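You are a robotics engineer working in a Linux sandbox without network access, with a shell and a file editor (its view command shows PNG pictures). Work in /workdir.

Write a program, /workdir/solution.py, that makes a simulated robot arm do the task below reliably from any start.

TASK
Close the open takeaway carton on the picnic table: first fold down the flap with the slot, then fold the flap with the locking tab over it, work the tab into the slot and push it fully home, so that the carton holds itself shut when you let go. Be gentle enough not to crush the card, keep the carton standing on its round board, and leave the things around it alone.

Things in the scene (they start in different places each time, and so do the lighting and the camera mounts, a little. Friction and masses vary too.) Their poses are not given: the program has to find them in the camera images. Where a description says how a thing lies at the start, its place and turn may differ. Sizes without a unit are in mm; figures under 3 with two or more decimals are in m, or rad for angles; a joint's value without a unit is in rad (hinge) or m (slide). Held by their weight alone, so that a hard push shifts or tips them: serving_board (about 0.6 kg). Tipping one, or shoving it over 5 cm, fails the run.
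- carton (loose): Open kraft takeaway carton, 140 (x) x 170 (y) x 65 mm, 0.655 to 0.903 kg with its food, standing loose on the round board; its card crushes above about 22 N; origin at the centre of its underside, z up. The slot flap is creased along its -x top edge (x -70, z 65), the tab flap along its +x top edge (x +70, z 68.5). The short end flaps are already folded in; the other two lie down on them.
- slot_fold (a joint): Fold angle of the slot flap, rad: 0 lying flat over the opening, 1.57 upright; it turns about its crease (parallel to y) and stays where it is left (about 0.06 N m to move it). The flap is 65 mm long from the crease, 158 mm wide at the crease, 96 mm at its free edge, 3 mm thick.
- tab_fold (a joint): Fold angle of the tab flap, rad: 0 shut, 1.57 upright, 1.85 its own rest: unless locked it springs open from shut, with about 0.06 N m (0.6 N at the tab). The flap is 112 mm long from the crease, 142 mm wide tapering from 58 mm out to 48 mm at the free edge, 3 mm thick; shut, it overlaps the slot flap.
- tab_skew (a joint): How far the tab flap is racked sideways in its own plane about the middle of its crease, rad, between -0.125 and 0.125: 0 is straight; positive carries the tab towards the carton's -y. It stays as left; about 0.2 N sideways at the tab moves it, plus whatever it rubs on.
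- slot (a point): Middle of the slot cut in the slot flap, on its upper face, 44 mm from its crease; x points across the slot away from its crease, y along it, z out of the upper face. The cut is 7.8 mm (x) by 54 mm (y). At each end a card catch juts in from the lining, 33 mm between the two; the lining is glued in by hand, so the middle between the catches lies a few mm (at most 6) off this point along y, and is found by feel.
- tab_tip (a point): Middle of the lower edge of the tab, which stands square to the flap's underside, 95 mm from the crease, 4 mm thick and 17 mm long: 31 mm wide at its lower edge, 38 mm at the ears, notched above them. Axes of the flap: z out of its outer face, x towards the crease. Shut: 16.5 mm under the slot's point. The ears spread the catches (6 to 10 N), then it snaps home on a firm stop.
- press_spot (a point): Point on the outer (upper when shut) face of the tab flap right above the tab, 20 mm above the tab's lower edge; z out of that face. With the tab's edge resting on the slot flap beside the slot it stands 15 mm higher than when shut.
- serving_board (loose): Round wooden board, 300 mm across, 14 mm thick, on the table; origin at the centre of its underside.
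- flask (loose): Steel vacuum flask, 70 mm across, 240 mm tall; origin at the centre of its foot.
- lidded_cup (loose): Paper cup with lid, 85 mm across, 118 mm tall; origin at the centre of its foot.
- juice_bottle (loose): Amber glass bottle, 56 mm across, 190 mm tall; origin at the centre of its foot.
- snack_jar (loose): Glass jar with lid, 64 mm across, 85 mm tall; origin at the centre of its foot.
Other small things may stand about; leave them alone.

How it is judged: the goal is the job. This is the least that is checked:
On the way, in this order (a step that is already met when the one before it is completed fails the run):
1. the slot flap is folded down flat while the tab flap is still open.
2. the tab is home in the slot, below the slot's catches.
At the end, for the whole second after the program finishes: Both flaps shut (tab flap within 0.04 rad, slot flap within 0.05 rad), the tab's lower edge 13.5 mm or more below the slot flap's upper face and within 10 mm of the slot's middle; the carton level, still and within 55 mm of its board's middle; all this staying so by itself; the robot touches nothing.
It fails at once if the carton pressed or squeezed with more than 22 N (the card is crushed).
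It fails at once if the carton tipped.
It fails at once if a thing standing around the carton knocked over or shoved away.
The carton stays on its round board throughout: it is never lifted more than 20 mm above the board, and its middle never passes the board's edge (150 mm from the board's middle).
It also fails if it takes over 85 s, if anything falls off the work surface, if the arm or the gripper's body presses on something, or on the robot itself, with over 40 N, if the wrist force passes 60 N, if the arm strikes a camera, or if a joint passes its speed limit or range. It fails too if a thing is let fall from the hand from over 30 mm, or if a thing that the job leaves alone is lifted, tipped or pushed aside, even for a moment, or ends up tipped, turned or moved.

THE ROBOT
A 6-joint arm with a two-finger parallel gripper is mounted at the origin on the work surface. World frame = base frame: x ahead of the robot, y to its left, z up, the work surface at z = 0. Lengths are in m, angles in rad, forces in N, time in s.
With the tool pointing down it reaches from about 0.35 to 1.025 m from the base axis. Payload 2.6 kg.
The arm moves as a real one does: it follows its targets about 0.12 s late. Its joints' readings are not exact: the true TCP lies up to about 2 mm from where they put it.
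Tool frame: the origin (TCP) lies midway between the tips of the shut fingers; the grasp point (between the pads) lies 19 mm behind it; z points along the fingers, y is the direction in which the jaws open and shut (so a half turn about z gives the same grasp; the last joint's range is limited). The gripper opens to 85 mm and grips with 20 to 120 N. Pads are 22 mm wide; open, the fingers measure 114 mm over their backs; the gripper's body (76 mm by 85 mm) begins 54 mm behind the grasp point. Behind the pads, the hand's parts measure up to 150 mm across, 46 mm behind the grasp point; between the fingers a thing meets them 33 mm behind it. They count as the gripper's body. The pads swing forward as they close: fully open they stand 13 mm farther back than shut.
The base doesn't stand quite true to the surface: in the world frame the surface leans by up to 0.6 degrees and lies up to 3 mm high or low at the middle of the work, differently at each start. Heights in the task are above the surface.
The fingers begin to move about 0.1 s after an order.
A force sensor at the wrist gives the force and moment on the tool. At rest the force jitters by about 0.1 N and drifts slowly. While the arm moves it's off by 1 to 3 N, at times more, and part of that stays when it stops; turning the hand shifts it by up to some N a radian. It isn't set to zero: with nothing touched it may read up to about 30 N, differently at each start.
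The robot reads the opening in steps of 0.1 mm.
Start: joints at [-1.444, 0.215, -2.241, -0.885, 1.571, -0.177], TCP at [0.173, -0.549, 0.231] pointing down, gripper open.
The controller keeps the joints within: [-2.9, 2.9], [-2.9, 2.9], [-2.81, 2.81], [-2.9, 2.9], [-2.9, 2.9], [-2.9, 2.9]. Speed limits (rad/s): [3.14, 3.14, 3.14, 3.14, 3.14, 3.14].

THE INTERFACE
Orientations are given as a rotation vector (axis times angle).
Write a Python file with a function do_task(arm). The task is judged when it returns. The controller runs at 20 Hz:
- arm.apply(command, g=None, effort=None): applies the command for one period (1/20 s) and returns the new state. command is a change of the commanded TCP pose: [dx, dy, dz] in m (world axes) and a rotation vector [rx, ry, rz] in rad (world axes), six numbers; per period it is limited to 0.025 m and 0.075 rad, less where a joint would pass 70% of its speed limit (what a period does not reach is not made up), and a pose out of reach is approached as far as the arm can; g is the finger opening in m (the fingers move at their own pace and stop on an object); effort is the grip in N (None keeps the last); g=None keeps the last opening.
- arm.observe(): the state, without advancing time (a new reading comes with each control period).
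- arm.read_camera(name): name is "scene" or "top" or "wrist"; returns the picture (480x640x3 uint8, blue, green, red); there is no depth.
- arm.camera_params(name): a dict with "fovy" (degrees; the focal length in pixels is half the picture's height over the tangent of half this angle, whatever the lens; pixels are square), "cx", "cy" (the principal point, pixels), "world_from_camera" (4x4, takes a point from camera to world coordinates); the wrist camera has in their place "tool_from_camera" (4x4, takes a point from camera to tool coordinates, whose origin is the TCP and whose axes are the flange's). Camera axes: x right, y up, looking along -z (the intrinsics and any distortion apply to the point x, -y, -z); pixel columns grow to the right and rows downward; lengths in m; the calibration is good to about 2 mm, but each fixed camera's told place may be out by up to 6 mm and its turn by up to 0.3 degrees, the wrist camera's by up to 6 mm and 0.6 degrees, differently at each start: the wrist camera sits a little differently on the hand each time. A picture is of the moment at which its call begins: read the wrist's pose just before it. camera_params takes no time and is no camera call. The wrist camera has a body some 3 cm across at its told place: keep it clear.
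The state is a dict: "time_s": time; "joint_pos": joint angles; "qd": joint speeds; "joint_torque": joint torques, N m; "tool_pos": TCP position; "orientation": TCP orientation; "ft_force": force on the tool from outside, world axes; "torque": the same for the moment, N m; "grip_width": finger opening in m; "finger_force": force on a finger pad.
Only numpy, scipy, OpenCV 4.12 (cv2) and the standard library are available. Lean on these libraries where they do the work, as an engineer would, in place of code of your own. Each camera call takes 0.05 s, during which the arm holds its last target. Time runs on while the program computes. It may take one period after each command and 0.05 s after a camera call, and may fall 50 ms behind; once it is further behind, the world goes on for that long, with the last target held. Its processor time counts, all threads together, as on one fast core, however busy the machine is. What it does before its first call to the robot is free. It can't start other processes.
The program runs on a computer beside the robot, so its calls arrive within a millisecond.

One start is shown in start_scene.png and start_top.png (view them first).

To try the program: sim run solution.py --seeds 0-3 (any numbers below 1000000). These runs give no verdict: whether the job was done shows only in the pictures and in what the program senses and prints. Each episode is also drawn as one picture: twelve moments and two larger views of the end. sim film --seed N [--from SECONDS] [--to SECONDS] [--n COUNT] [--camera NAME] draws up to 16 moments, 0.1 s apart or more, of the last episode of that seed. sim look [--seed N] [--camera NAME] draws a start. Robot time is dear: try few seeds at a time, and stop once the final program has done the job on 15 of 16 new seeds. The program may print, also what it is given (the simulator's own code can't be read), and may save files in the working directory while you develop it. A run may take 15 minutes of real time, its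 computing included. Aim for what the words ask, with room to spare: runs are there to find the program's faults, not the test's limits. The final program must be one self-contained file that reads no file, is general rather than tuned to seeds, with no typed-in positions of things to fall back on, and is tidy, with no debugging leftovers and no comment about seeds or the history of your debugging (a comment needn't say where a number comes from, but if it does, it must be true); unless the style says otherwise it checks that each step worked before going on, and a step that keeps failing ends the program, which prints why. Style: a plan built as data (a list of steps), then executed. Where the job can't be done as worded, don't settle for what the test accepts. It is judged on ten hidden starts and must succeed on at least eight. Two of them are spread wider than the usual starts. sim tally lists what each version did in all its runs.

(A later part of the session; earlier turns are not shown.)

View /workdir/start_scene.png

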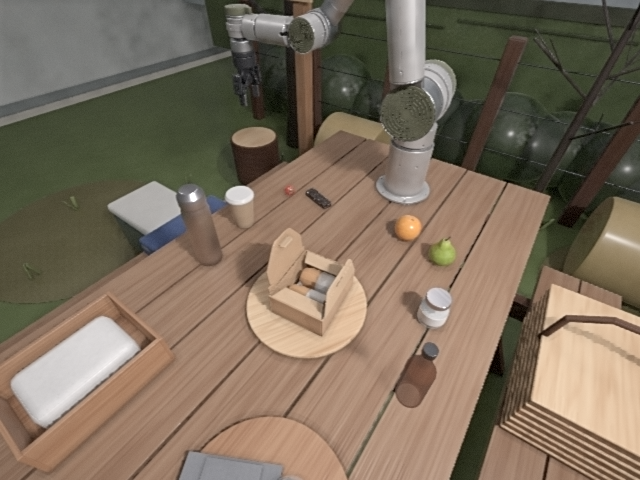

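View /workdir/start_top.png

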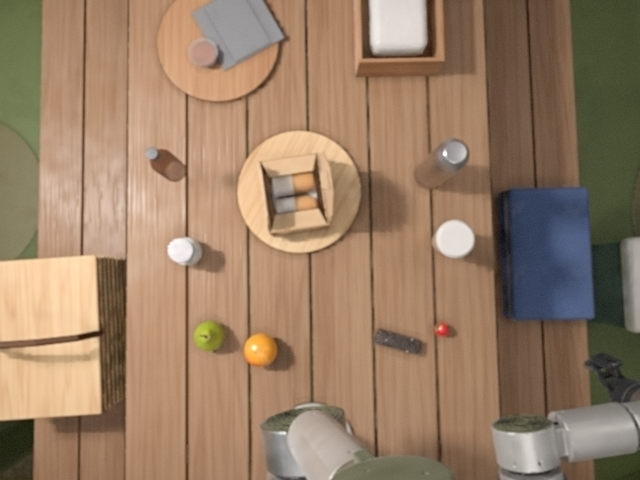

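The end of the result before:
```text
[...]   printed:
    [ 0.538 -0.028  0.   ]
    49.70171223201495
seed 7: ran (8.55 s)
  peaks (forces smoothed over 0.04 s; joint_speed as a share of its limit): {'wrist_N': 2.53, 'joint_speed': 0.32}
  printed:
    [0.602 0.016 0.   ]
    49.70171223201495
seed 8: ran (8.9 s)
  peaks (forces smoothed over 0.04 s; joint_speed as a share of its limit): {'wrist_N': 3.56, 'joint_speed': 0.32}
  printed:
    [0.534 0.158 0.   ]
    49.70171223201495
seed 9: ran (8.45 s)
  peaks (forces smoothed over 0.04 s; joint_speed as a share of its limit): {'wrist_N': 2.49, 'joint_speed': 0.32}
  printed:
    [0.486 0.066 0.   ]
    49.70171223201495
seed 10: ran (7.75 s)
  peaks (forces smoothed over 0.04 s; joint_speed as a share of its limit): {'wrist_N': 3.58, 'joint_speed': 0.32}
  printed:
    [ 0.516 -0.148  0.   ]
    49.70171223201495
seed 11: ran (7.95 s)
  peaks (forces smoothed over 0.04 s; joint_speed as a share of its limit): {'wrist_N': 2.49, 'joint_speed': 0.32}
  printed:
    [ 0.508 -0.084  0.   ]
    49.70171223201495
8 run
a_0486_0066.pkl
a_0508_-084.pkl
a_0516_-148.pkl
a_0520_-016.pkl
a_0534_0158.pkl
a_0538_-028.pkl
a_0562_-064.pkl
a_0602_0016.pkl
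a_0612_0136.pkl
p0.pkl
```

```bash
cd /workdir; python3 -c "
import pickle,glob,cv2,numpy as np
R=[np.hstack([w[2][:,60:560] for w in pickle.load(open(f,'rb'))['w']]) for f in sorted(glob.glob('d/a_*'))[:8]]
cv2.imwrite('m.png',np.vstack([np.hstack(R[k:k+2]) for k in (0,2,4,6)]))"
```

View /workdir/m.png

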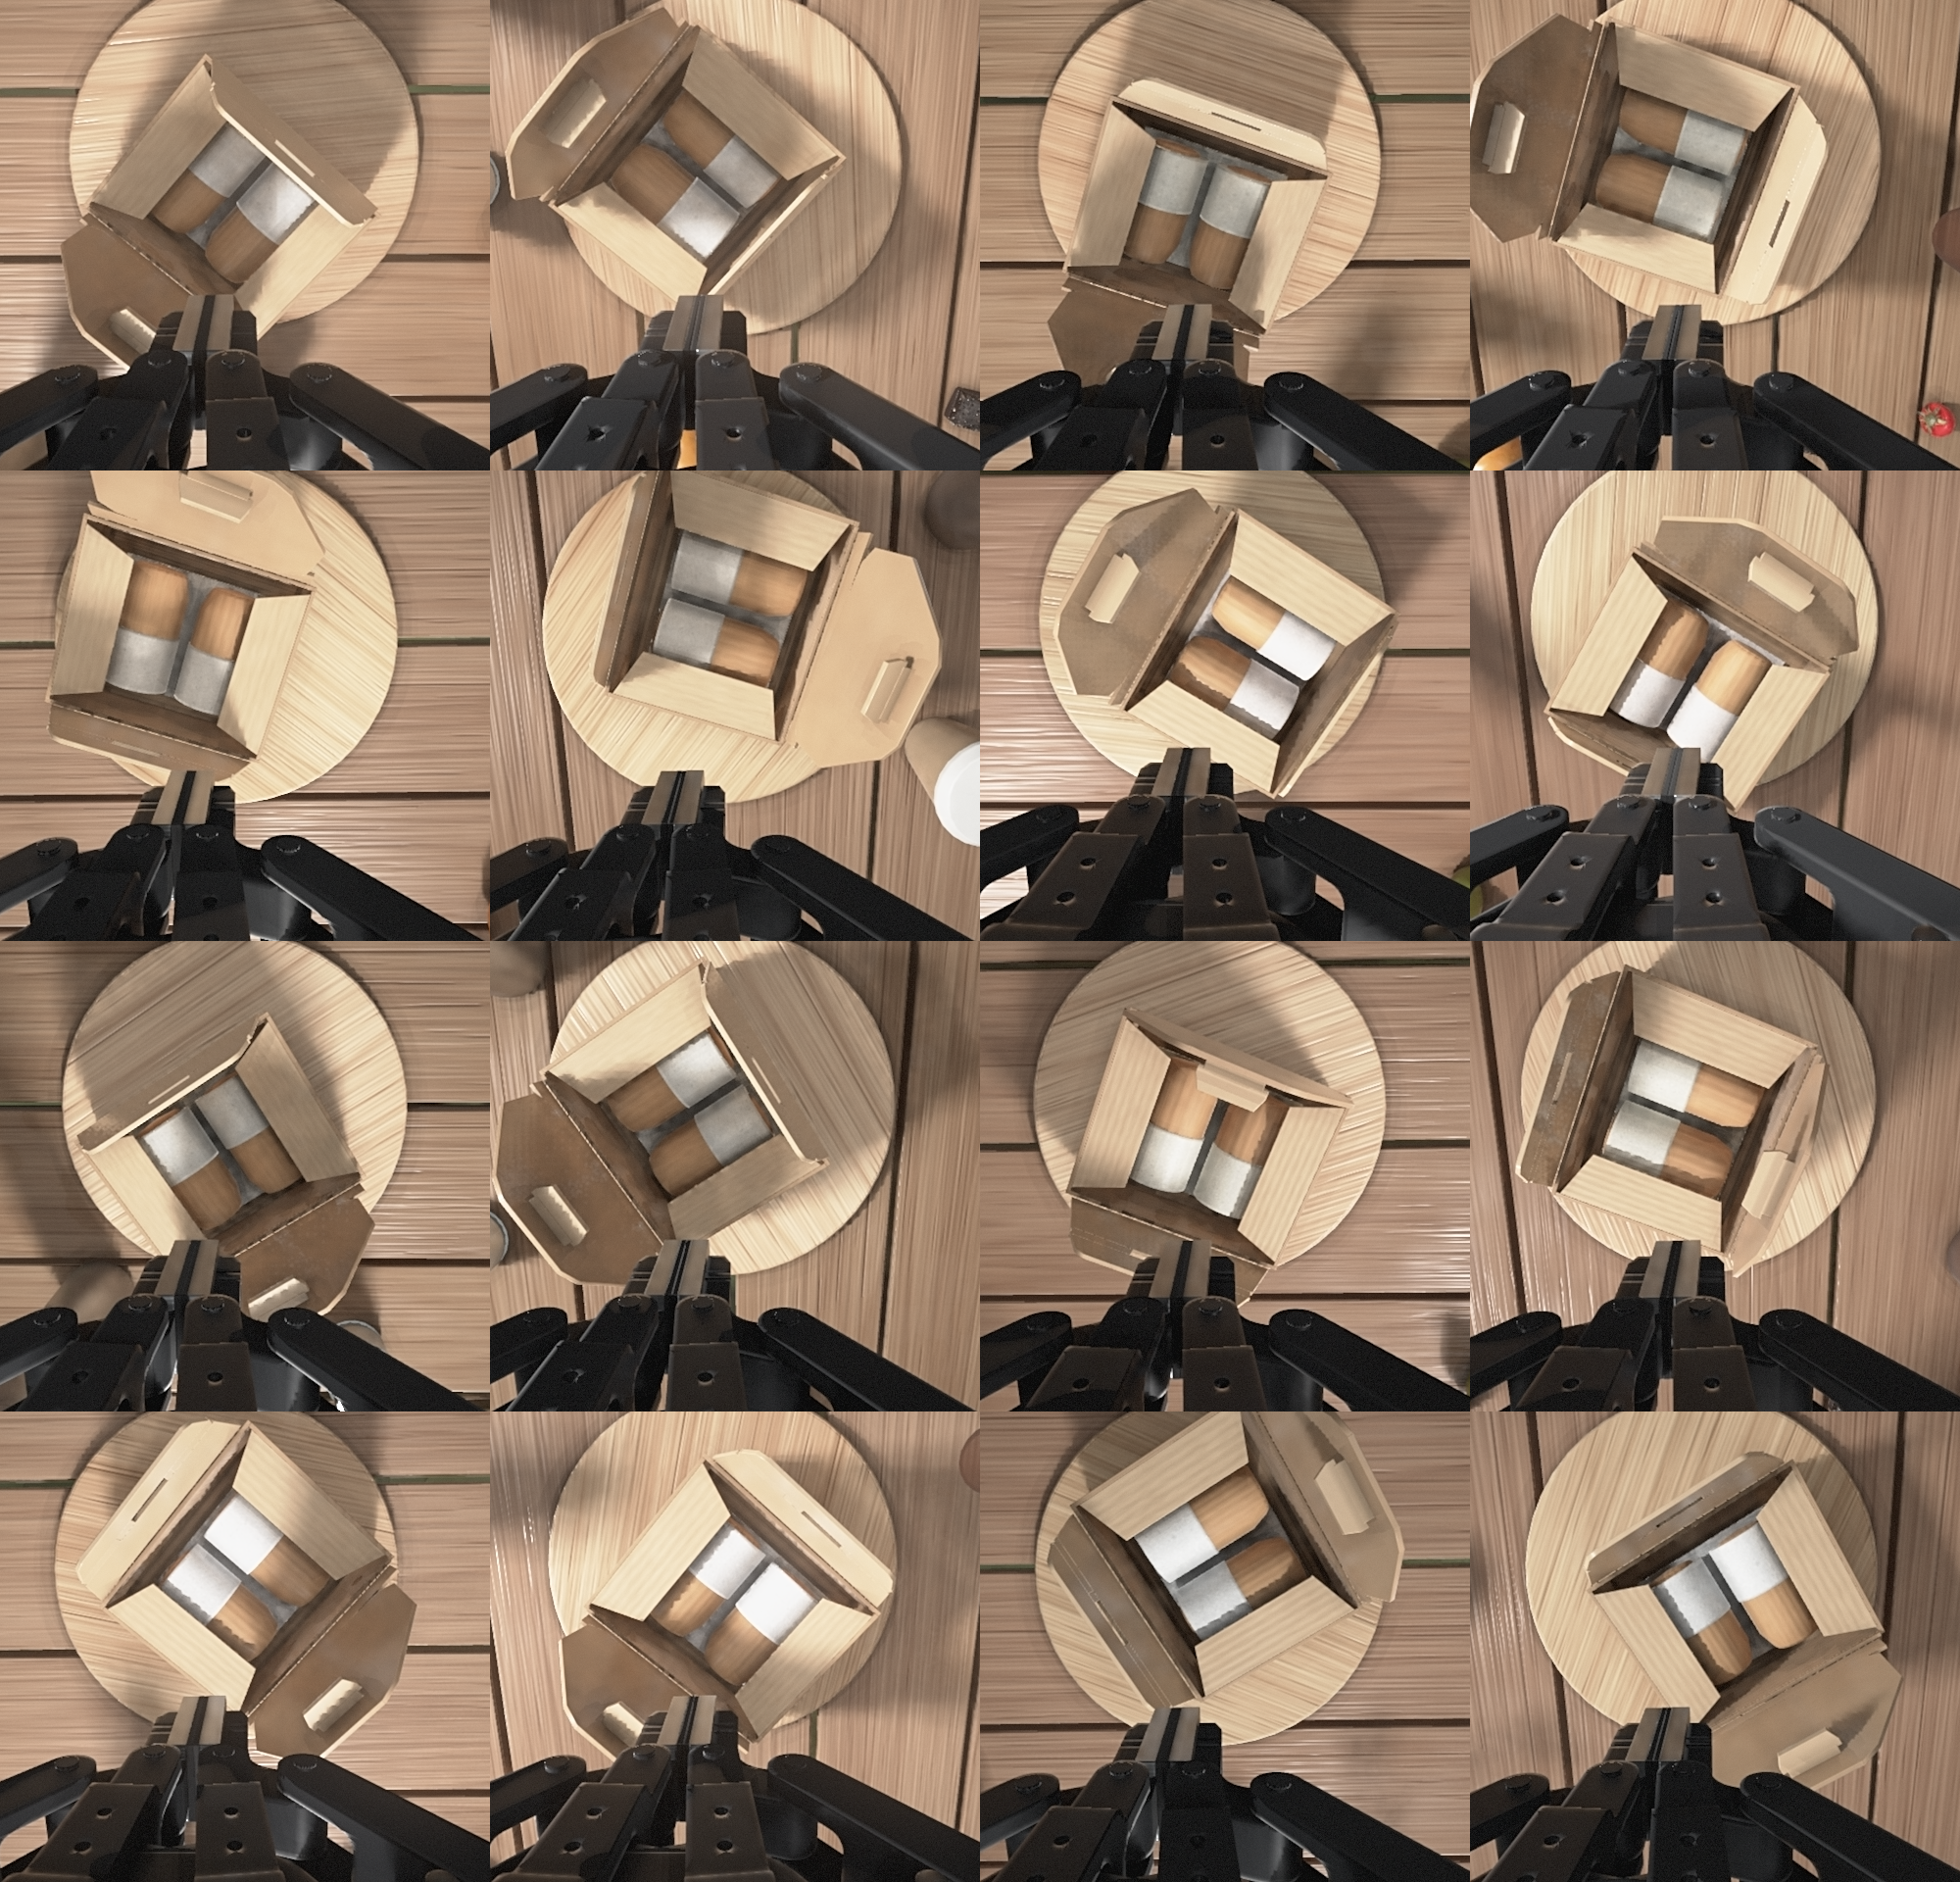

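```bash
cd /workdir; cat > vis.py <<'E'
"""Close a takeaway carton: fold the slot flap, fold the tab flap over it, lock the tab.

The carton is found by fitting a wire model to the edges in the camera pictures.
All the work is done with the tips of the shut fingers. Units: m, rad, N, s.
"""
from dataclasses import dataclass

import cv2
import numpy as np
from scipy.optimize import least_squares
from scipy.spatial import ConvexHull
from scipy.spatial.transform import Rotation as Rot

cv2.setNumThreads(1)
MM = 1e-3

# ---------------------------------------------------------------- geometry


def pose(position=(0, 0, 0), rotvec=(0, 0, 0)):
    frame = np.eye(4)
    frame[:3, :3] = cv2.Rodrigues(np.array(rotvec, float))[0]
    frame[:3, 3] = position
    return frame


def carry(frame, points):
    return np.asarray(points) @ frame[:3, :3].T + frame[:3, 3]


BOARD_RADIUS, BOARD_HEIGHT = 150 * MM, 14 * MM
RIM_HEIGHT = 65 * MM
FACE = 1.5 * MM                     # from a flap's mid-plane to its outer face
SLOT_FLAP_LENGTH, SLOT_RADIUS, SLOT_WIDTH, CATCH_GAP = 65 * MM, 44 * MM, 7.8 * MM, 33 * MM
TAB_FLAP_LENGTH, TAB_RADIUS = 112 * MM, 95 * MM

# The estimate is one vector: carton pose, flap joints, error of the wrist camera's mount.
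X, Y, Z, YAW, ROLL, PITCH, SLOT, TAB, SKEW = range(9)
MOUNT = list(range(9, 15))


def carton_frame(est):
    return pose(est[:3], (est[ROLL], est[PITCH], 0)) @ pose(rotvec=(0, 0, est[YAW]))


def part_frames(est):
    """World frames of the parts. A flap's x points away from its crease, z out of its outer face."""
    body = carton_frame(est)
    return {"body": body,
            "slot": body @ pose((-70 * MM, 0, RIM_HEIGHT), (0, -est[SLOT], 0)),
            "tab": body @ pose((70 * MM, 0, 68.5 * MM), (0, est[TAB], 0))
            @ pose(rotvec=(0, 0, np.pi + est[SKEW]))}


def ring(outline, z):
    return np.array([(x, y, z) for x, y in outline]) * MM


def mirrored(half):
    return half + [(x, -y) for x, y in reversed(half)]


def sides(corners):
    return list(zip(corners, np.roll(corners, -1, axis=0)))


def sampled(lines, pitch=4 * MM):
    """Points along the lines, and each point's direction."""
    points, directions = [], []
    for a, b in lines:
        length = np.linalg.norm(b - a)
        count = max(int(length / pitch), 1)
        points += [a + (b - a) * (k + 0.5) / count for k in range(count)]
        directions += [(b - a) / length] * count
    return np.array(points), np.array(directions)


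def build_model():
    """Edge points of each part, and the convex solids that can hide them."""
    box = mirrored([(-70, 85), (70, 85)])
    end_flaps = [[(-67, 82 * s), (-50, 45 * s), (50, 45 * s), (67, 82 * s)] for s in (1, -1)]
    walls = [mirrored([(67 * s, 85), (70 * s, 85)]) for s in (1, -1)]
    walls += [[(-70, 82 * s), (70, 82 * s), (70, 85 * s), (-70, 85 * s)] for s in (1, -1)]
    slot_flap = [ring(mirrored([(0, 79), (48, 66), (65, 48)]), z) for z in (-1.5, 1.5)]
    tab_flap = [ring(mirrored([(8, 71), (58, 71), (104, 36), (112, 24)]), z) for z in (-1.5, 1.5)]
    tab = [ring(mirrored([(-6, 19), (-10, 19), (-18.5, 15.5)]), x)[:, ::-1] for x in (93, 97)]
    rim, foot = ring(box, 65), ring(box, 0)
    lines = {"body": sides(rim) + sides(foot) + list(zip(rim, foot))
             + [line for flap in end_flaps for line in sides(ring(flap, 63.5))[:-1]],
             "slot": [line for face in slot_flap for line in sides(face)[:-1]],
             "tab": [line for face in tab_flap + tab for line in sides(face)[:-1]]}
    solids = [("body", [ring(wall, 0), ring(wall, 65)]) for wall in walls]
    solids += [("body", [ring(flap, 61), ring(flap, 63.5)]) for flap in end_flaps]
    solids += [("slot", slot_flap), ("tab", tab_flap), ("tab", tab)]
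    return ({part: sampled(part_lines) for part, part_lines in lines.items()},
            [(part, ConvexHull(np.vstack(faces)).equations) for part, faces in solids])


EDGES, SOLIDS = build_model()

# ---------------------------------------------------------------- vision


class View:
    """One picture, with its camera's pose and its edge strength by direction."""

    def __init__(self, image, params, tool=None):
        self.image, self.params, self.tool = image, params, tool
        self.focal = image.shape[0] / 2 / np.tan(np.radians(params["fovy"]) / 2)
        self.usable = np.ones(image.shape[:2], np.float32)
        if tool is not None:
            hand = [(0, 365), (170, 330), (215, 270), (335, 270), (370, 330), (640, 430), (640, 480), (0, 480)]
            cv2.fillPoly(self.usable, [np.int32(hand)], 0)
        smooth = cv2.GaussianBlur(np.float32(image), (0, 0), 0.6)
        gx, gy = cv2.Scharr(smooth, -1, 1, 0, scale=1 / 32), cv2.Scharr(smooth, -1, 0, 1, scale=1 / 32)
        xx, yy, xy = (cv2.transform(a, np.full((1, 3), 1 / 3)) for a in (gx * gx, gy * gy, gx * gy))
        size = np.sqrt(xx + yy) + 1e-3
        gain = self.usable / (size * (size + 8))
        self.edges = cv2.merge([(xx - yy) * gain, 2 * xy * gain])

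    def camera(self, est):
        if self.tool is None:
            return self.params["world_from_camera"]
        return self.tool @ self.params["tool_from_camera"] @ pose(est[MOUNT[:3]], est[MOUNT[3:]])

    def project(self, est, points):
        camera = self.camera(est)
        local = (points - camera[:3, 3]) @ camera[:3, :3]
        depth = np.maximum(-local[..., 2:], MM)
        return (self.params["cx"], self.params["cy"]) + local[..., :2] * (self.focal, -self.focal) / depth

    def project_edges(self, est, frame, points, directions):
        """Pixels of edge points, and the edges' unit normals in the picture."""
        pixels = self.project(est, carry(frame, points))
        along = self.project(est, carry(frame, points + MM * directions)) - pixels
        along /= np.linalg.norm(along, axis=1, keepdims=True) + 1e-9
        return pixels, along[:, ::-1] * (1, -1)

    def strength(self, pixels, normals, offsets):
        """Edge strength (0 to 1) across each normal, at the given pixel offsets along it."""
        found = lookup(self.edges, pixels[:, None] + normals[:, None] * np.asarray(offsets)[:, None])
        return np.maximum(np.einsum("nok,nk->no", found, doubled(normals)), 0)

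    def visible(self, est, frames, part):
        points = carry(frames[part], EDGES[part][0])
        seen = lookup(self.usable, self.project(est, points)[None])[0] > 0.99
        eye = self.camera(est)[:3, 3]
        for owner, planes in SOLIDS:
            planes = planes @ np.linalg.inv(frames[owner])
            outside = points @ planes[:, :3].T + planes[:, 3] + 0.2 * MM
            rate = (eye - points) @ planes[:, :3].T + 1e-12
            enter = np.where(rate < 0, -outside / rate, 0).max(axis=1)
            leave = np.where(rate > 0, -outside / rate, 1).min(axis=1)
            seen &= enter >= leave
        return seen


def lookup(image, pixels):
    return cv2.remap(image, np.float32(pixels), None, cv2.INTER_LINEAR)


def doubled(normals):
    """Unit vectors at twice the angle, so that opposite normals agree."""
    return np.stack([normals[:, 0] ** 2 - normals[:, 1] ** 2, 2 * normals[:, 0] * normals[:, 1]], axis=1)


def best_shift(view, est, frame, edges, shifts, blur):
    """The shift in the world that lays the edges best on the picture's, with its score."""
    points, directions = edges
    _, normals = view.project_edges(est, frame, points, directions)
    pixels = view.project(est, carry(frame, points) + shifts[:, None])
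    scores = np.einsum("snk,nk->s", lookup(blur, pixels), doubled(normals)) / len(points)
    return scores.max(), shifts[scores.argmax()]


def plane_edges(view, est, centre, reach, cell=2 * MM):
    """The picture's edges laid on a level square about centre: rows along world y, columns along x."""
    steps = np.arange(-reach, reach + cell / 2, cell)
    grid = np.stack([*np.meshgrid(steps, steps), np.zeros((len(steps),) * 2)], axis=-1) + centre
    pixels = view.project(est, grid)
    flat = View(lookup(view.image, pixels), view.params)
    usable = cv2.erode(lookup(view.usable, pixels), np.ones((5, 5)))
    return cv2.GaussianBlur(flat.edges * usable[..., None], (0, 0), 0.8), grid


def match_outline(edges, grid, points, directions):
    """Score and place of the best match of a level outline on plane_edges."""
    cells = np.rint(points[:, :2] / (grid[0, 1, 0] - grid[0, 0, 0])).astype(int)
    half = np.abs(cells).max()
    template = np.zeros((2 * half + 1, 2 * half + 1, 2), np.float32)
    template[cells[:, 1] + half, cells[:, 0] + half] = -doubled(directions)
    _, score, _, (col, row) = cv2.minMaxLoc(cv2.matchTemplate(edges, template, cv2.TM_CCORR))
    return score / len(points), grid[row + half, col + half]


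def match_opening(view, est, centre, reach):
    """Score, place and yaw (up to a half turn) of the carton's open top."""
    edges, grid = plane_edges(view, est, (*centre[:2], BOARD_HEIGHT + RIM_HEIGHT), reach + 115 * MM)
    points, directions = EDGES["body"]
    top = (points[:, 2] > 63 * MM) & (directions[:, 2] == 0)
    matches = []
    for yaw in np.radians(np.arange(0, 180, 2.5)):
        turn = pose(rotvec=(0, 0, yaw))
        matches.append((*match_outline(edges, grid, carry(turn, points[top]), carry(turn, directions[top])), yaw))
    return max(matches, key=lambda match: match[0])


def edge_support(views, est, part):
    """Edge strength at each visible edge point of a part."""
    frames, found = part_frames(est), []
    for view in views:
        pixels, normals = view.project_edges(est, frames[part], *EDGES[part])
        slack = (-1, 0, 1) if view.tool is not None else (-2, -1, 0, 1, 2)
        found.append(view.strength(pixels, normals, slack).max(axis=1)[view.visible(est, frames, part)])
    return np.concatenate(found)


def evidence(views, est, part):
    return np.sum(edge_support(views, est, part) - 0.15)


def changed(est, index, value):
    est = est.copy()
    est[index] = value
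    return est


def scan(views, est, part, index, values):
    """The estimate with one entry set to whichever value fits the part best."""
    return max((changed(est, index, value) for value in values), key=lambda e: evidence(views, e, part))


def refine(views, est, parts, free, prior, spread, widths=(4, 3, 2, 2, 1.5, 1.5, 1, 1, 1)):
    """Pull the model's visible edges onto the nearby picture edges, in a narrowing window."""
    for width in widths:
        frames, matches = part_frames(est), []
        offsets = np.linspace(-2.5, 2.5, 21) * width
        for view in views:
            for part in parts:
                seen = view.visible(est, frames, part)
                if not seen.any():
                    continue
                points, directions = (a[seen] for a in EDGES[part])
                pixels, normals = view.project_edges(est, frames[part], points, directions)
                pull = view.strength(pixels, normals, offsets) ** 4 * np.exp(-(offsets / width) ** 2 / 2)
                shift = pull @ offsets / (pull.sum(axis=1) + 1e-9)
                weight = pull.max(axis=1, keepdims=True) ** 0.25 / width
                matches.append((view, part, points, pixels + normals * shift[:, None], normals * weight))

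        def residuals(values):
            trial = changed(est, free, values)
            frames = part_frames(trial)
            misses = [np.sum((view.project(trial, carry(frames[part], points)) - target) * across, axis=1)
                      for view, part, points, target, across in matches]
            return np.concatenate(misses + [((trial - prior) / spread)[free]])

        est = changed(est, free, least_squares(residuals, est[free], x_scale="jac", max_nfev=2).x)
    return est


PRIOR = changed(np.zeros(15), Z, BOARD_HEIGHT)
SPREAD = np.array([np.inf, np.inf, 2 * MM, np.inf, 0.004, 0.004, np.inf, np.inf, 0.1] + [3 * MM] * 3 + [0.005] * 3)


def fit_open_carton(wrist_views, fixed_views, centre):
    """Full estimate of the open carton standing near centre."""
    _, place, yaw = max((match_opening(view, PRIOR, centre, 70 * MM) for view in wrist_views),
                        key=lambda match: match[0])
    est = changed(PRIOR, [X, Y, YAW, SLOT, TAB], [place[0], place[1], yaw, 1.6, 1.6])
    est = refine(wrist_views, est, ["body"], [X, Y, Z, YAW] + MOUNT, PRIOR, SPREAD, (8, 6, 4, 3, 2, 2))
    views, choices = wrist_views + fixed_views, []
    for half_turn in (0, np.pi):
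        trial = changed(est, YAW, est[YAW] + half_turn)
        trial = scan(views, trial, "slot", SLOT, np.arange(0.9, 2.5, 0.04))
        trial = scan(views, trial, "tab", TAB, np.arange(1.2, 2.5, 0.03))
        trial = scan(views, trial, "tab", SKEW, np.linspace(-0.125, 0.125, 15))
        choices.append((evidence(views, trial, "slot") + evidence(views, trial, "tab"), trial))
    print([round(c[0]) for c in choices])
    est = max(choices, key=lambda choice: choice[0])[1]
    return refine(wrist_views, est, list(EDGES), list(range(15)), PRIOR, SPREAD)
E
cat > t1.py <<'E'
from vis import *
import pickle,glob,time
np.set_printoptions(precision=1,suppress=True,linewidth=200)
def draw(v,est,S=2,size=330,parts=EDGES):
    im=cv2.resize(v.image,None,fx=S,fy=S,interpolation=cv2.INTER_CUBIC);fr=part_frames(est)
    for p,c in zip(parts,[(255,0,0),(0,160,0),(0,0,255)]):
        for u in v.project(est,carry(fr[p],EDGES[p][0][v.visible(est,fr,p)])):
            cv2.circle(im,tuple(int(a) for a in np.rint(((u+.5)*S-.5)*8)),8,c,-1,cv2.LINE_AA,3)
    if size is None: return im
    c=v.project(est,carry(fr['body'],[0.015,0,.08]))*S
    return cv2.getRectSubPix(im,(size*S,size*S),tuple(c))
if __name__=='__main__':
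  O=[];R=[]
  for f in sorted(glob.glob('d/a_*')):
    D=pickle.load(open(f,'rb'));t=time.process_time()
    W=[View(i,p,pose(s['tool_pos'],s['orientation'])) for s,p,i in D['w']][:2]
    F=[View(D[n][1],D[n][0]) for n in('top','scene')]
    c=np.array([int(f[4:8]),int(f[9:13])])/1000
    m=match_opening(F[0],PRIOR,(0.6,0),0.3);print('top',m[0],m[1]*1000,m[2],time.process_time()-t);t=time.process_time()
    est=fit_open_carton(W,F,c)
    print(f,est*1000,[round(float(edge_support(W,est,p).mean()),2) for p in EDGES],time.process_time()-t)
    O+=[draw(W[1],est)];R.append((W,F,est))
  pickle.dump(R,open('d/fits.pkl','wb'))
  cv2.imwrite('m.png',np.vstack([np.hstack(O[k:k+3]) for k in (0,3,6)]))
E
OMP_NUM_THREADS=1 python3 t1.py
```

View /workdir/m.png

```text
top 0.28019651819448 [495.  89.  79.] 0.8290313946973066 0.6681839900000001
[325, 166]
d/a_0486_0066.pkl [ 486.7   86.6   14.7  848.4    3.4    1.5 1282.  1691.8   40.2   -1.5    1.    -1.2   -4.3    1.2    0.1] [0.55, 0.62, 0.61] 1.1029532399999997
top 0.4241676955926614 [517. -59.  79.] 1.2217304763960306 0.6471352600000002
[342, 281]
d/a_0508_-084.pkl [ 517.4  -60.9   12.5 1239.7   -1.    -0.6 1906.  1782.    20.6    0.7   -1.8    3.1    0.4    0.5    0.3] [0.52, 0.38, 0.59] 1.0861581889999998
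top 0.41157309735407593 [ 549. -161.   79.] 1.265363707695889 0.7340654099999995
[249, 356]
d/a_0516_-148.pkl [ 549.7 -158.2   13.4 4411.9   -4.6    1.1 1543.6 1960.3   80.2    4.     2.6    2.1    3.5   -4.4   -0.6] [0.62, 0.5, 0.58] 1.1874642600000005
top 0.40049027614906185 [485.  -3.  79.] 2.5743606466916362 0.7483486199999998
[202, 340]
d/a_0520_-016.pkl [ 485.6   -3.3   12.8 5741.6    4.    -2.3 1278.4 1999.9   67.1   -1.3   -4.1    1.7   -0.1   -2.1   -0.6] [0.68, 0.66, 0.57] 1.1549240890000005
top 0.2944265271796555 [541. 177.  79.] 2.138028333693054 0.6950939099999998
[391, 243]
d/a_0534_0158.pkl [ 539.5  180.7   14.4 2139.     1.6    0.6 1347.9 1702.9    6.2    2.5    1.    -0.6    4.4    1.8    0.9] [0.58, 0.66, 0.67] 1.1469901999999994
top 0.40911271142177896 [539. -15.  79.] 1.1780972450961724 0.7196892699999999
[216, 325]
d/a_0538_-028.pkl [ 542.2  -13.5   15.7 4333.4   -0.5    2.6 1724.4 1532.5  -25.1   -0.5    1.1   -3.7    6.3    0.2   -0. ] [0.65, 0.47, 0.56] 1.0874315990000003
top 0.4396828198042072 [547. -75.  79.] 2.399827721492203 0.6250633800000003
[394, 241]
d/a_0562_-064.pkl [ 549.6  -73.6   13.4 2431.9   -1.     1.4 1862.1 1731.5  106.1    1.5   -1.7    1.1    4.1    0.8    0.5] [0.65, 0.51, 0.66] 1.0016063400000004
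top 0.4307515503930264 [591. -13.  79.] 0.5235987755982988 0.7431020700000008
[163, 330]
d/a_0602_0016.pkl [ 592.1  -12.8   14.9 3690.2    0.6    0.8 1795.2 1704.2    7.4    2.2    1.8   -1.7    3.     0.2    0.4] [0.66, 0.51, 0.58] 1.155887989
top 0.3774068863665471 [587. 141.  79.] 2.923426497090502 0.7679932600000008
[178, 345]
d/a_0612_0136.pkl [ 585.5  132.2   14.1 6134.2    2.2   -3.4 1654.  1477.    76.6    4.8    2.5    0.4    2.6    0.8    1.5] [0.38, 0.56, 0.55] 1.1609898300000001
```

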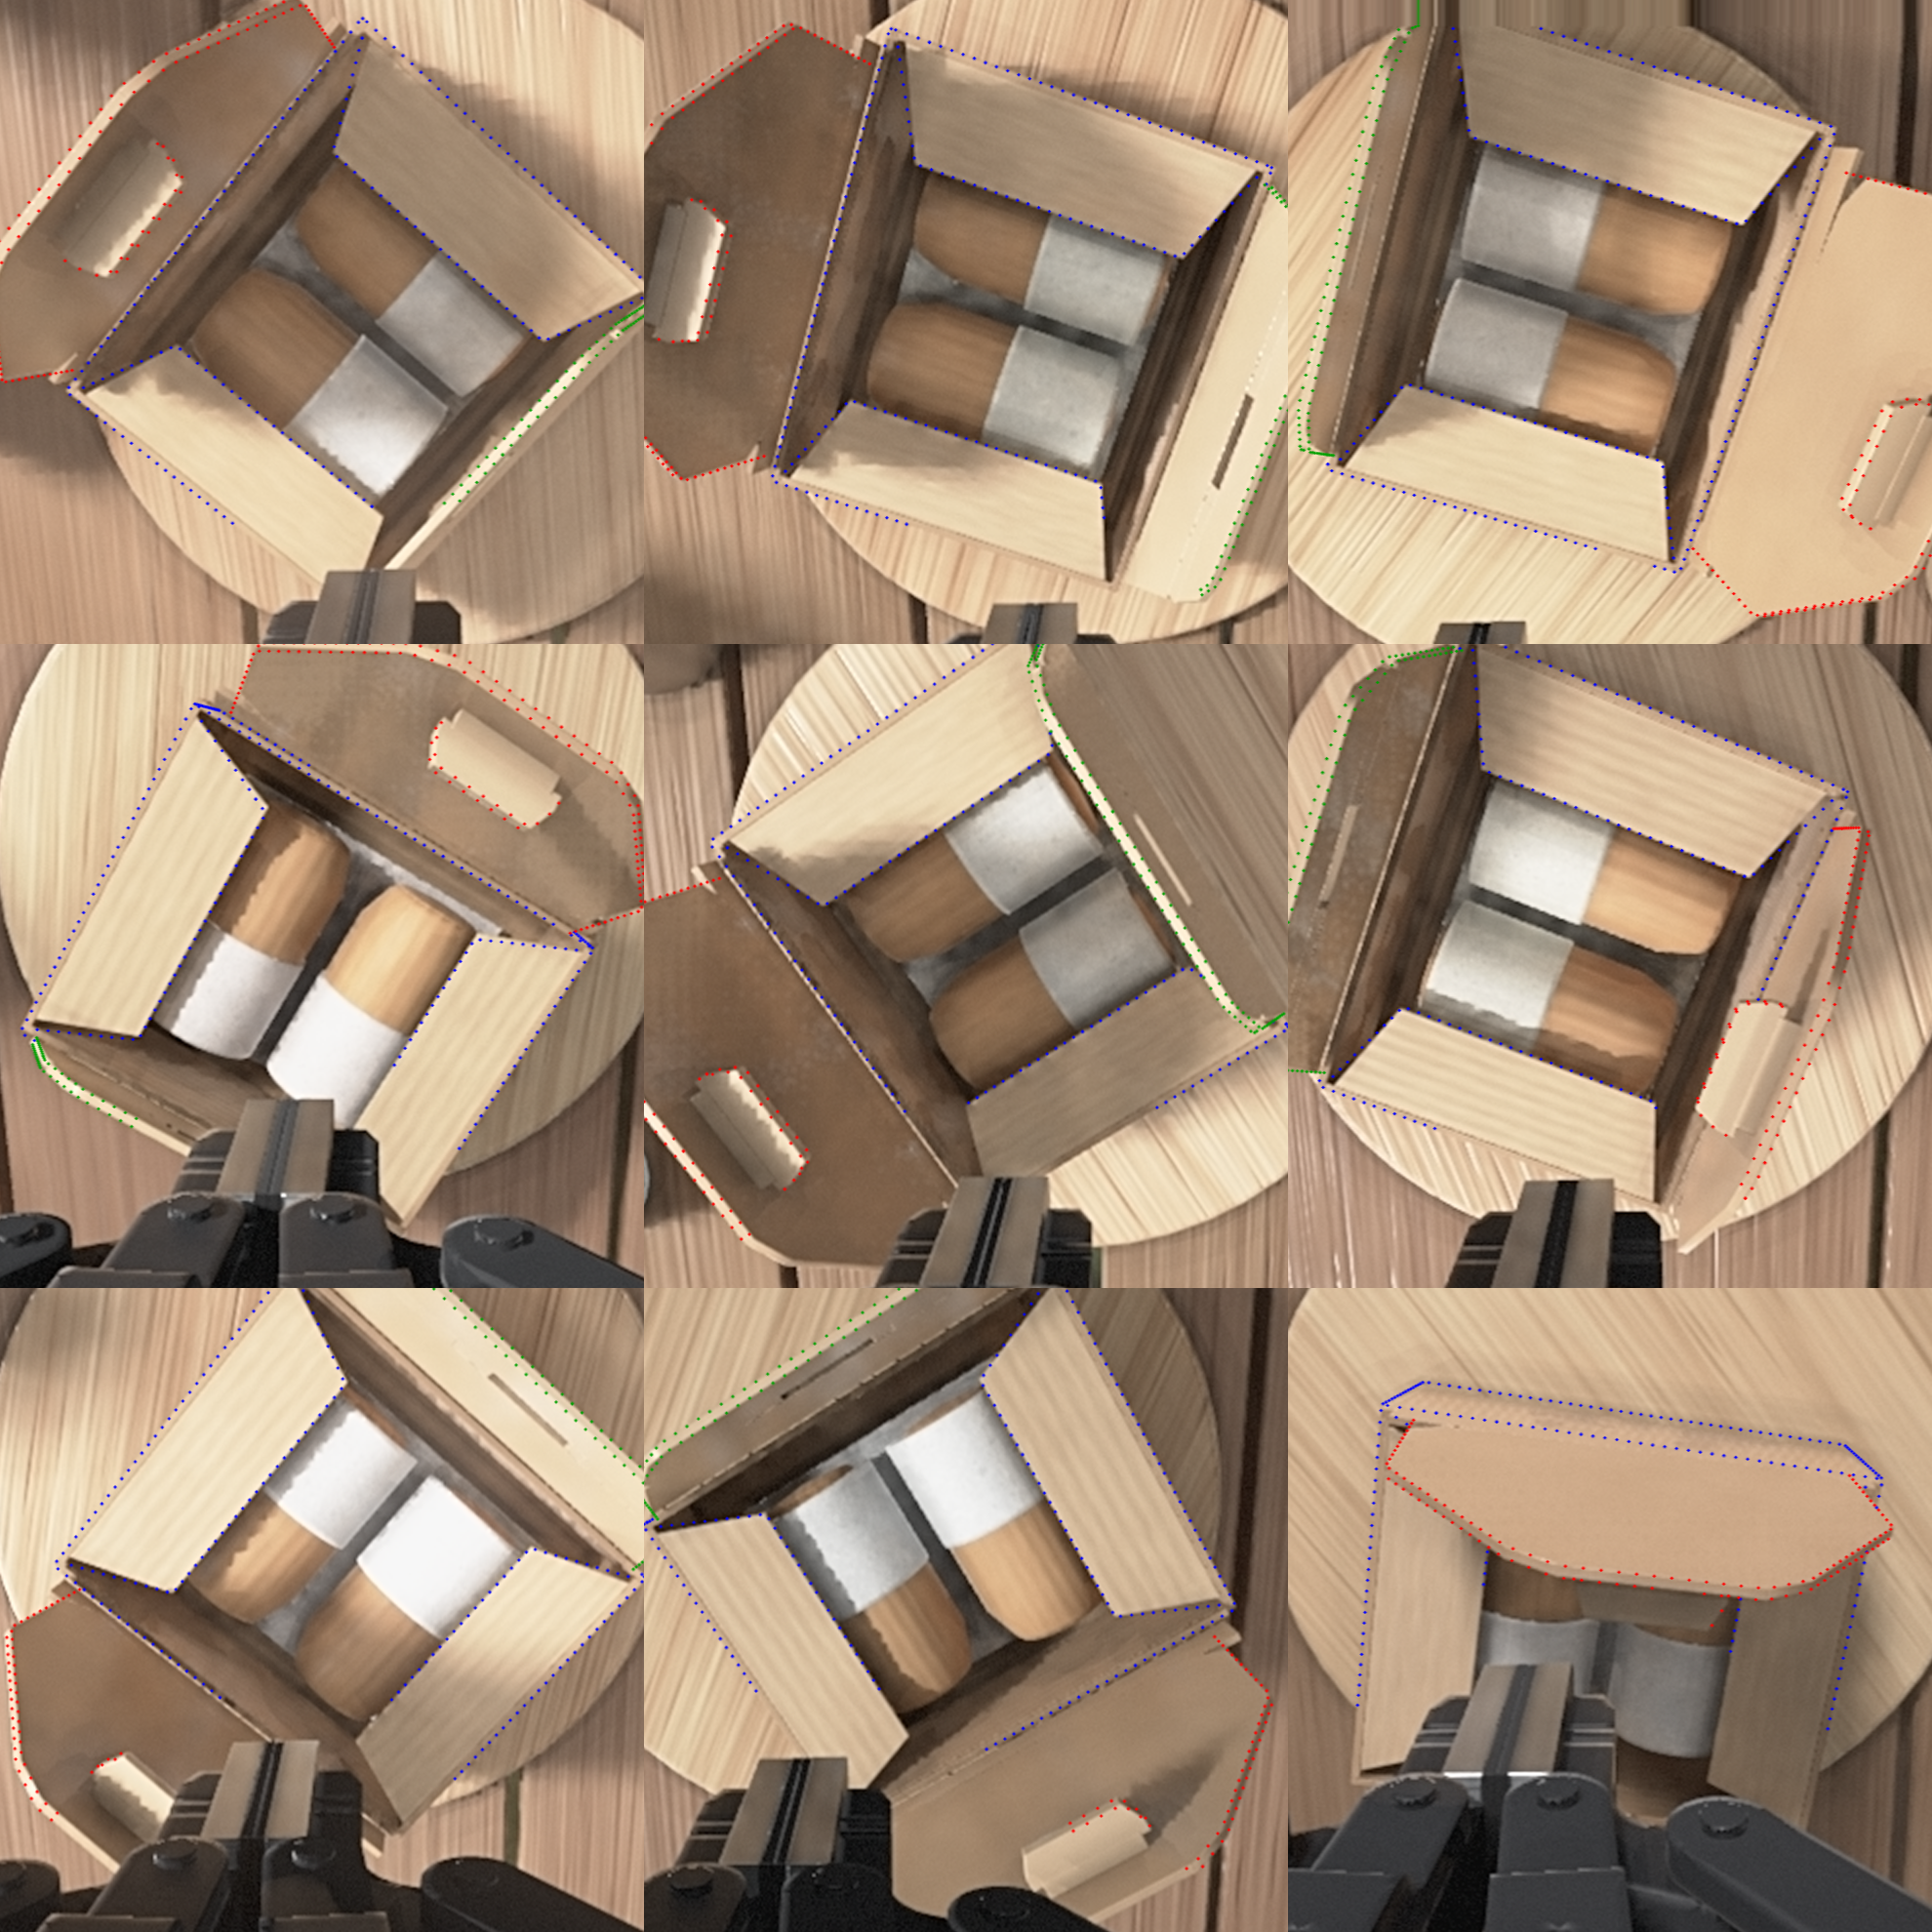

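```bash
cd /workdir; cat > mot.py <<'E'

# ---------------------------------------------------------------- motion

PERIOD = 0.05
TIP_HALF_WIDTH = 11 * MM
TRAVEL_HEIGHT = 0.29                # fingertips clear the flask


class StepFailed(Exception):
    pass


def require(condition, reason):
    if not condition:
        raise StepFailed(reason)


def pointing_down(yaw):
    return Rot.from_euler("xz", (np.pi, yaw))


def wrapped(angle):
    return (angle + np.pi) % (2 * np.pi) - np.pi


class Robot:
    """The arm with its fingers shut, commanded by absolute poses."""

    def __init__(self, arm):
        self.arm, self.state = arm, arm.observe()
        self.position = np.array(self.state["tool_pos"])
        self.rotation = Rot.from_rotvec(self.state["orientation"])
        self.bias = np.array(self.state["ft_force"])

    @property
    def force(self):
        return self.state["ft_force"] - self.bias

    def command(self, position, rotation):
        turn = (rotation * self.rotation.inv()).as_rotvec()
        self.state = self.arm.apply(np.r_[position - self.position, turn], g=0.0, effort=40)
        self.position, self.rotation = np.array(position), rotation

    def hold(self, periods):
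        """Stand still; returns the mean force over the later half of the wait."""
        forces = []
        for _ in range(periods):
            self.command(self.position, self.rotation)
            forces.append(self.force)
        return np.mean(forces[periods // 2:], axis=0)

    def tare(self):
        self.bias = self.bias + self.hold(10)

    def follow(self, path, seconds, limit=10):
        """Run smoothly along path(0..1) -> (position, rotation); stop at too great a force."""
        count = int(np.ceil(seconds / PERIOD))
        for share in (1 - np.cos(np.pi * np.arange(1, count + 1) / count)) / 2:
            self.command(*path(share))
            require(np.linalg.norm(self.force) < limit, "the hand met unexpected resistance")

    def move(self, position, rotation=None, speed=0.25, limit=10):
        start, first = self.position, self.rotation
        travel = position - start
        turn = np.zeros(3) if rotation is None else (rotation * first.inv()).as_rotvec()
        distance = np.linalg.norm(travel)
        seconds = max(distance / speed, 2.5 * np.sqrt(distance), np.linalg.norm(turn) / 0.9, PERIOD)
        self.follow(lambda s: (start + s * travel, Rot.from_rotvec(s * turn) * first), seconds, limit)

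    def view(self, name):
        tool = None
        if name == "wrist":
            self.hold(8)
            state = self.arm.observe()
            tool = pose(state["tool_pos"], state["orientation"])
        return View(self.arm.read_camera(name), self.arm.camera_params(name), tool)
E
cat > e1.py <<'E'
import pickle
def do_task(arm):
    np.set_printoptions(precision=2,suppress=True,linewidth=200)
    r=Robot(arm); V={}; L=[]
    oc=r.command
    def cmd(p,R):
        oc(p,R); L.append((tag,r.state['time_s'],r.position,r.state['tool_pos'],r.force,r.state['torque']))
    r.command=cmd; tag='look'
    F=[r.view('top'),r.view('scene')]
    _,c,yaw=match_opening(F[0],PRIOR,(0.6,0),0.3)
    yaw=wrapped(2*yaw)/2
    r.move(np.r_[r.position[:2],TRAVEL_HEIGHT]); W=[]
    for a in (yaw-np.pi/2 if yaw>-1 else yaw+np.pi/2,yaw):
        R=pointing_down(a); r.move(np.r_[c[:2],TRAVEL_HEIGHT]+R.apply([-0.035,-0.013,0]),R); W.append(r.view('wrist'))
    est=fit_open_carton(W,F,c); print(est*1000); V['W']=W
    C=carton_frame(est); R0=pointing_down(yaw+wrapped(2*(est[YAW]-yaw))/2)
    def on_flap(part,angle,radius,y=0):
        inward=1 if part=='slot' else -1
        crease=np.array([-0.07*inward,y,0.065 if part=='slot' else 0.0685]); length=0.065 if part=='slot' else 0.112
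        along=np.array([inward*np.cos(angle),0,np.sin(angle)]); out=np.array([-inward*np.sin(angle),0,np.cos(angle)])
        p=crease+FACE*out+(radius*along if angle<np.pi/2 else length*along-[0,0,length-radius])
        return carry(C,p-[inward*TIP_HALF_WIDTH,0,0])
    up=C[:3,2]; ey=C[:3,1]
    try:
        p=on_flap('slot',est[SLOT],0.053)-C[:3,0]*0.01
        r.move(np.r_[p[:2],0.23],R0); r.move(p); r.tare(); tag='slot'
        r.move(on_flap('slot',est[SLOT],0.053))
        r.follow(lambda s:(on_flap('slot',est[SLOT]*(1-s)+0.14*s,0.053),R0),2.5); r.hold(8); tag='slot_touch'
        for k in range(80):
            r.command(r.position-up*0.0002,R0)
            if r.force[2]>4: break
        r.hold(8); tag='look'
        r.move(r.position+up*0.01); r.move(carry(C,[-0.026,0,0.13])+R0.apply([-0.03,-0.013,0])); V['s1']=r.view('wrist')
        r.move(carry(C,[-0.0,0,0.21])+R0.apply([-0.03,-0.013,0])); V['s2']=r.view('wrist')
        y=-0.095*est[SKEW]
        p=on_flap('tab',est[TAB],0.099,y)+C[:3,0]*0.01
        r.move(np.r_[p[:2],0.225],R0); r.move(p); r.tare(); tag='tab'
        r.move(on_flap('tab',est[TAB],0.099,y))
        r.follow(lambda s:(on_flap('tab',est[TAB]*(1-s)+0.26*s,0.099+0.002*s,y),R0),3.5); tag='air'
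        V['t0']=r.view('wrist')
        r.move(r.position-np.sign(y)*ey*0.008,speed=0.01); V['t1']=r.view('wrist')
        r.move(r.position+np.sign(y)*ey*0.008,speed=0.01); V['t2']=r.view('wrist'); tag='tab_touch'
        for k in range(110):
            r.command(r.position-up*0.0002,R0)
            if r.force[2]>2.5: break
        V['t3']=r.view('wrist'); tag='drag'
        for k in range(70):
            r.command(r.position-np.sign(y)*ey*0.0002+up*np.clip((r.force[2]-2)*0.00003,-.0001,.0002),R0)
        V['t4']=r.view('wrist')
    finally:
        pickle.dump(dict(est=est,L=L,V={k:(v.image,v.params,v.tool) for k,v in V.items() if k!='W'}),open('d/e_%04.0f.pkl'%(est[0]*1000),'wb'))
E
cat vis.py mot.py e1.py > x.py; sim run x.py --seeds 3-4; ls d/e_*
cat > lg.py <<'E'
from vis import *
import pickle,sys
np.set_printoptions(precision=2,suppress=True,linewidth=200,floatmode='fixed')
D=pickle.load(open(sys.argv[1],'rb'));C=carton_frame(D['est']);I=np.linalg.inv(C)
for k,(tag,t,c,p,f,m) in enumerate(D['L']):
    if tag in sys.argv[3:] and k%int(sys.argv[2])==0: print(tag,'%.2f'%t,carry(I,c)*1000,(p-c)@C[:3,:3]*1000,f@C[:3,:3])
E
```

```text
seed 3: stopped at 16.17 s: the program stopped with an error, or used up its computing time (16.17 s, 1.57 s of it while the program computed)
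  peaks (forces smoothed over 0.04 s; joint_speed as a share of its limit): {'wrist_N': 10.97, 'joint_speed': 0.46}
  printed:
    Traceback (most recent call last):
      File "/workdir/x.py", line 389, in do_task
        r.move(r.position+up*0.01); r.move(carry(C,[-0.026,0,0.13])+R0.apply([-0.03,-0.013,0])); V['s1']=r.view('wrist')
        ~~~~~~^^^^^^^^^^^^^^^^^^^^
      File "/workdir/x.py", line 348, in move
        self.follow(lambda s: (start + s * travel, Rot.from_rotvec(s * turn) * first), seconds, limit)
        ~~~~~~~~~~~^^^^^^^^^^^^^^^^^^^^^^^^^^^^^^^^^^^^^^^^^^^^^^^^^^^^^^^^^^^^^^^^^^^^^^^^^^^^^^^^^^^
      File "/workdir/x.py", line 340, in follow
        require(np.linalg.norm(self.force) < limit, "the hand met unexpected resistance")
        ~~~~~~~^^^^^^^^^^^^^^^^^^^^^^^^^^^^^^^^^^^^^^^^^^^^^^^^^^^^^^^^^^^^^^^^^^^^^^^^^^
      File "/workdir/x.py", line 295, in require
        raise StepFailed(reason)
    program.StepFailed: the hand met unexpected resistance
    [374, 174]
    [ 617.71    1.35   14.44   49.73   -0.38   -5.11 1752.86 1521.29   36.64    1.2     1.64   -0.59   -2.98   -0.92   -0.12]
seed 4: ran (35.88 s, 1.52 s of it while the program computed)
  peaks (forces smoothed over 0.04 s; joint_speed as a share of its limit): {'wrist_N': 8.82, 'joint_speed': 0.46}
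  printed:
    [415, 276]
    [ 549.58  -73.48   13.35 2430.56    1.06    1.83 1860.37 1735.66  100.81    1.43    0.12    1.55   -1.35   -0.53   -0.01]
seed 3 drawn, picture: /workdir/pics/film_14_3.png
seed 4 drawn, picture: /workdir/pics/film_14_4.png
2 run
d/e_0550.pkl
d/e_0618.pkl
```

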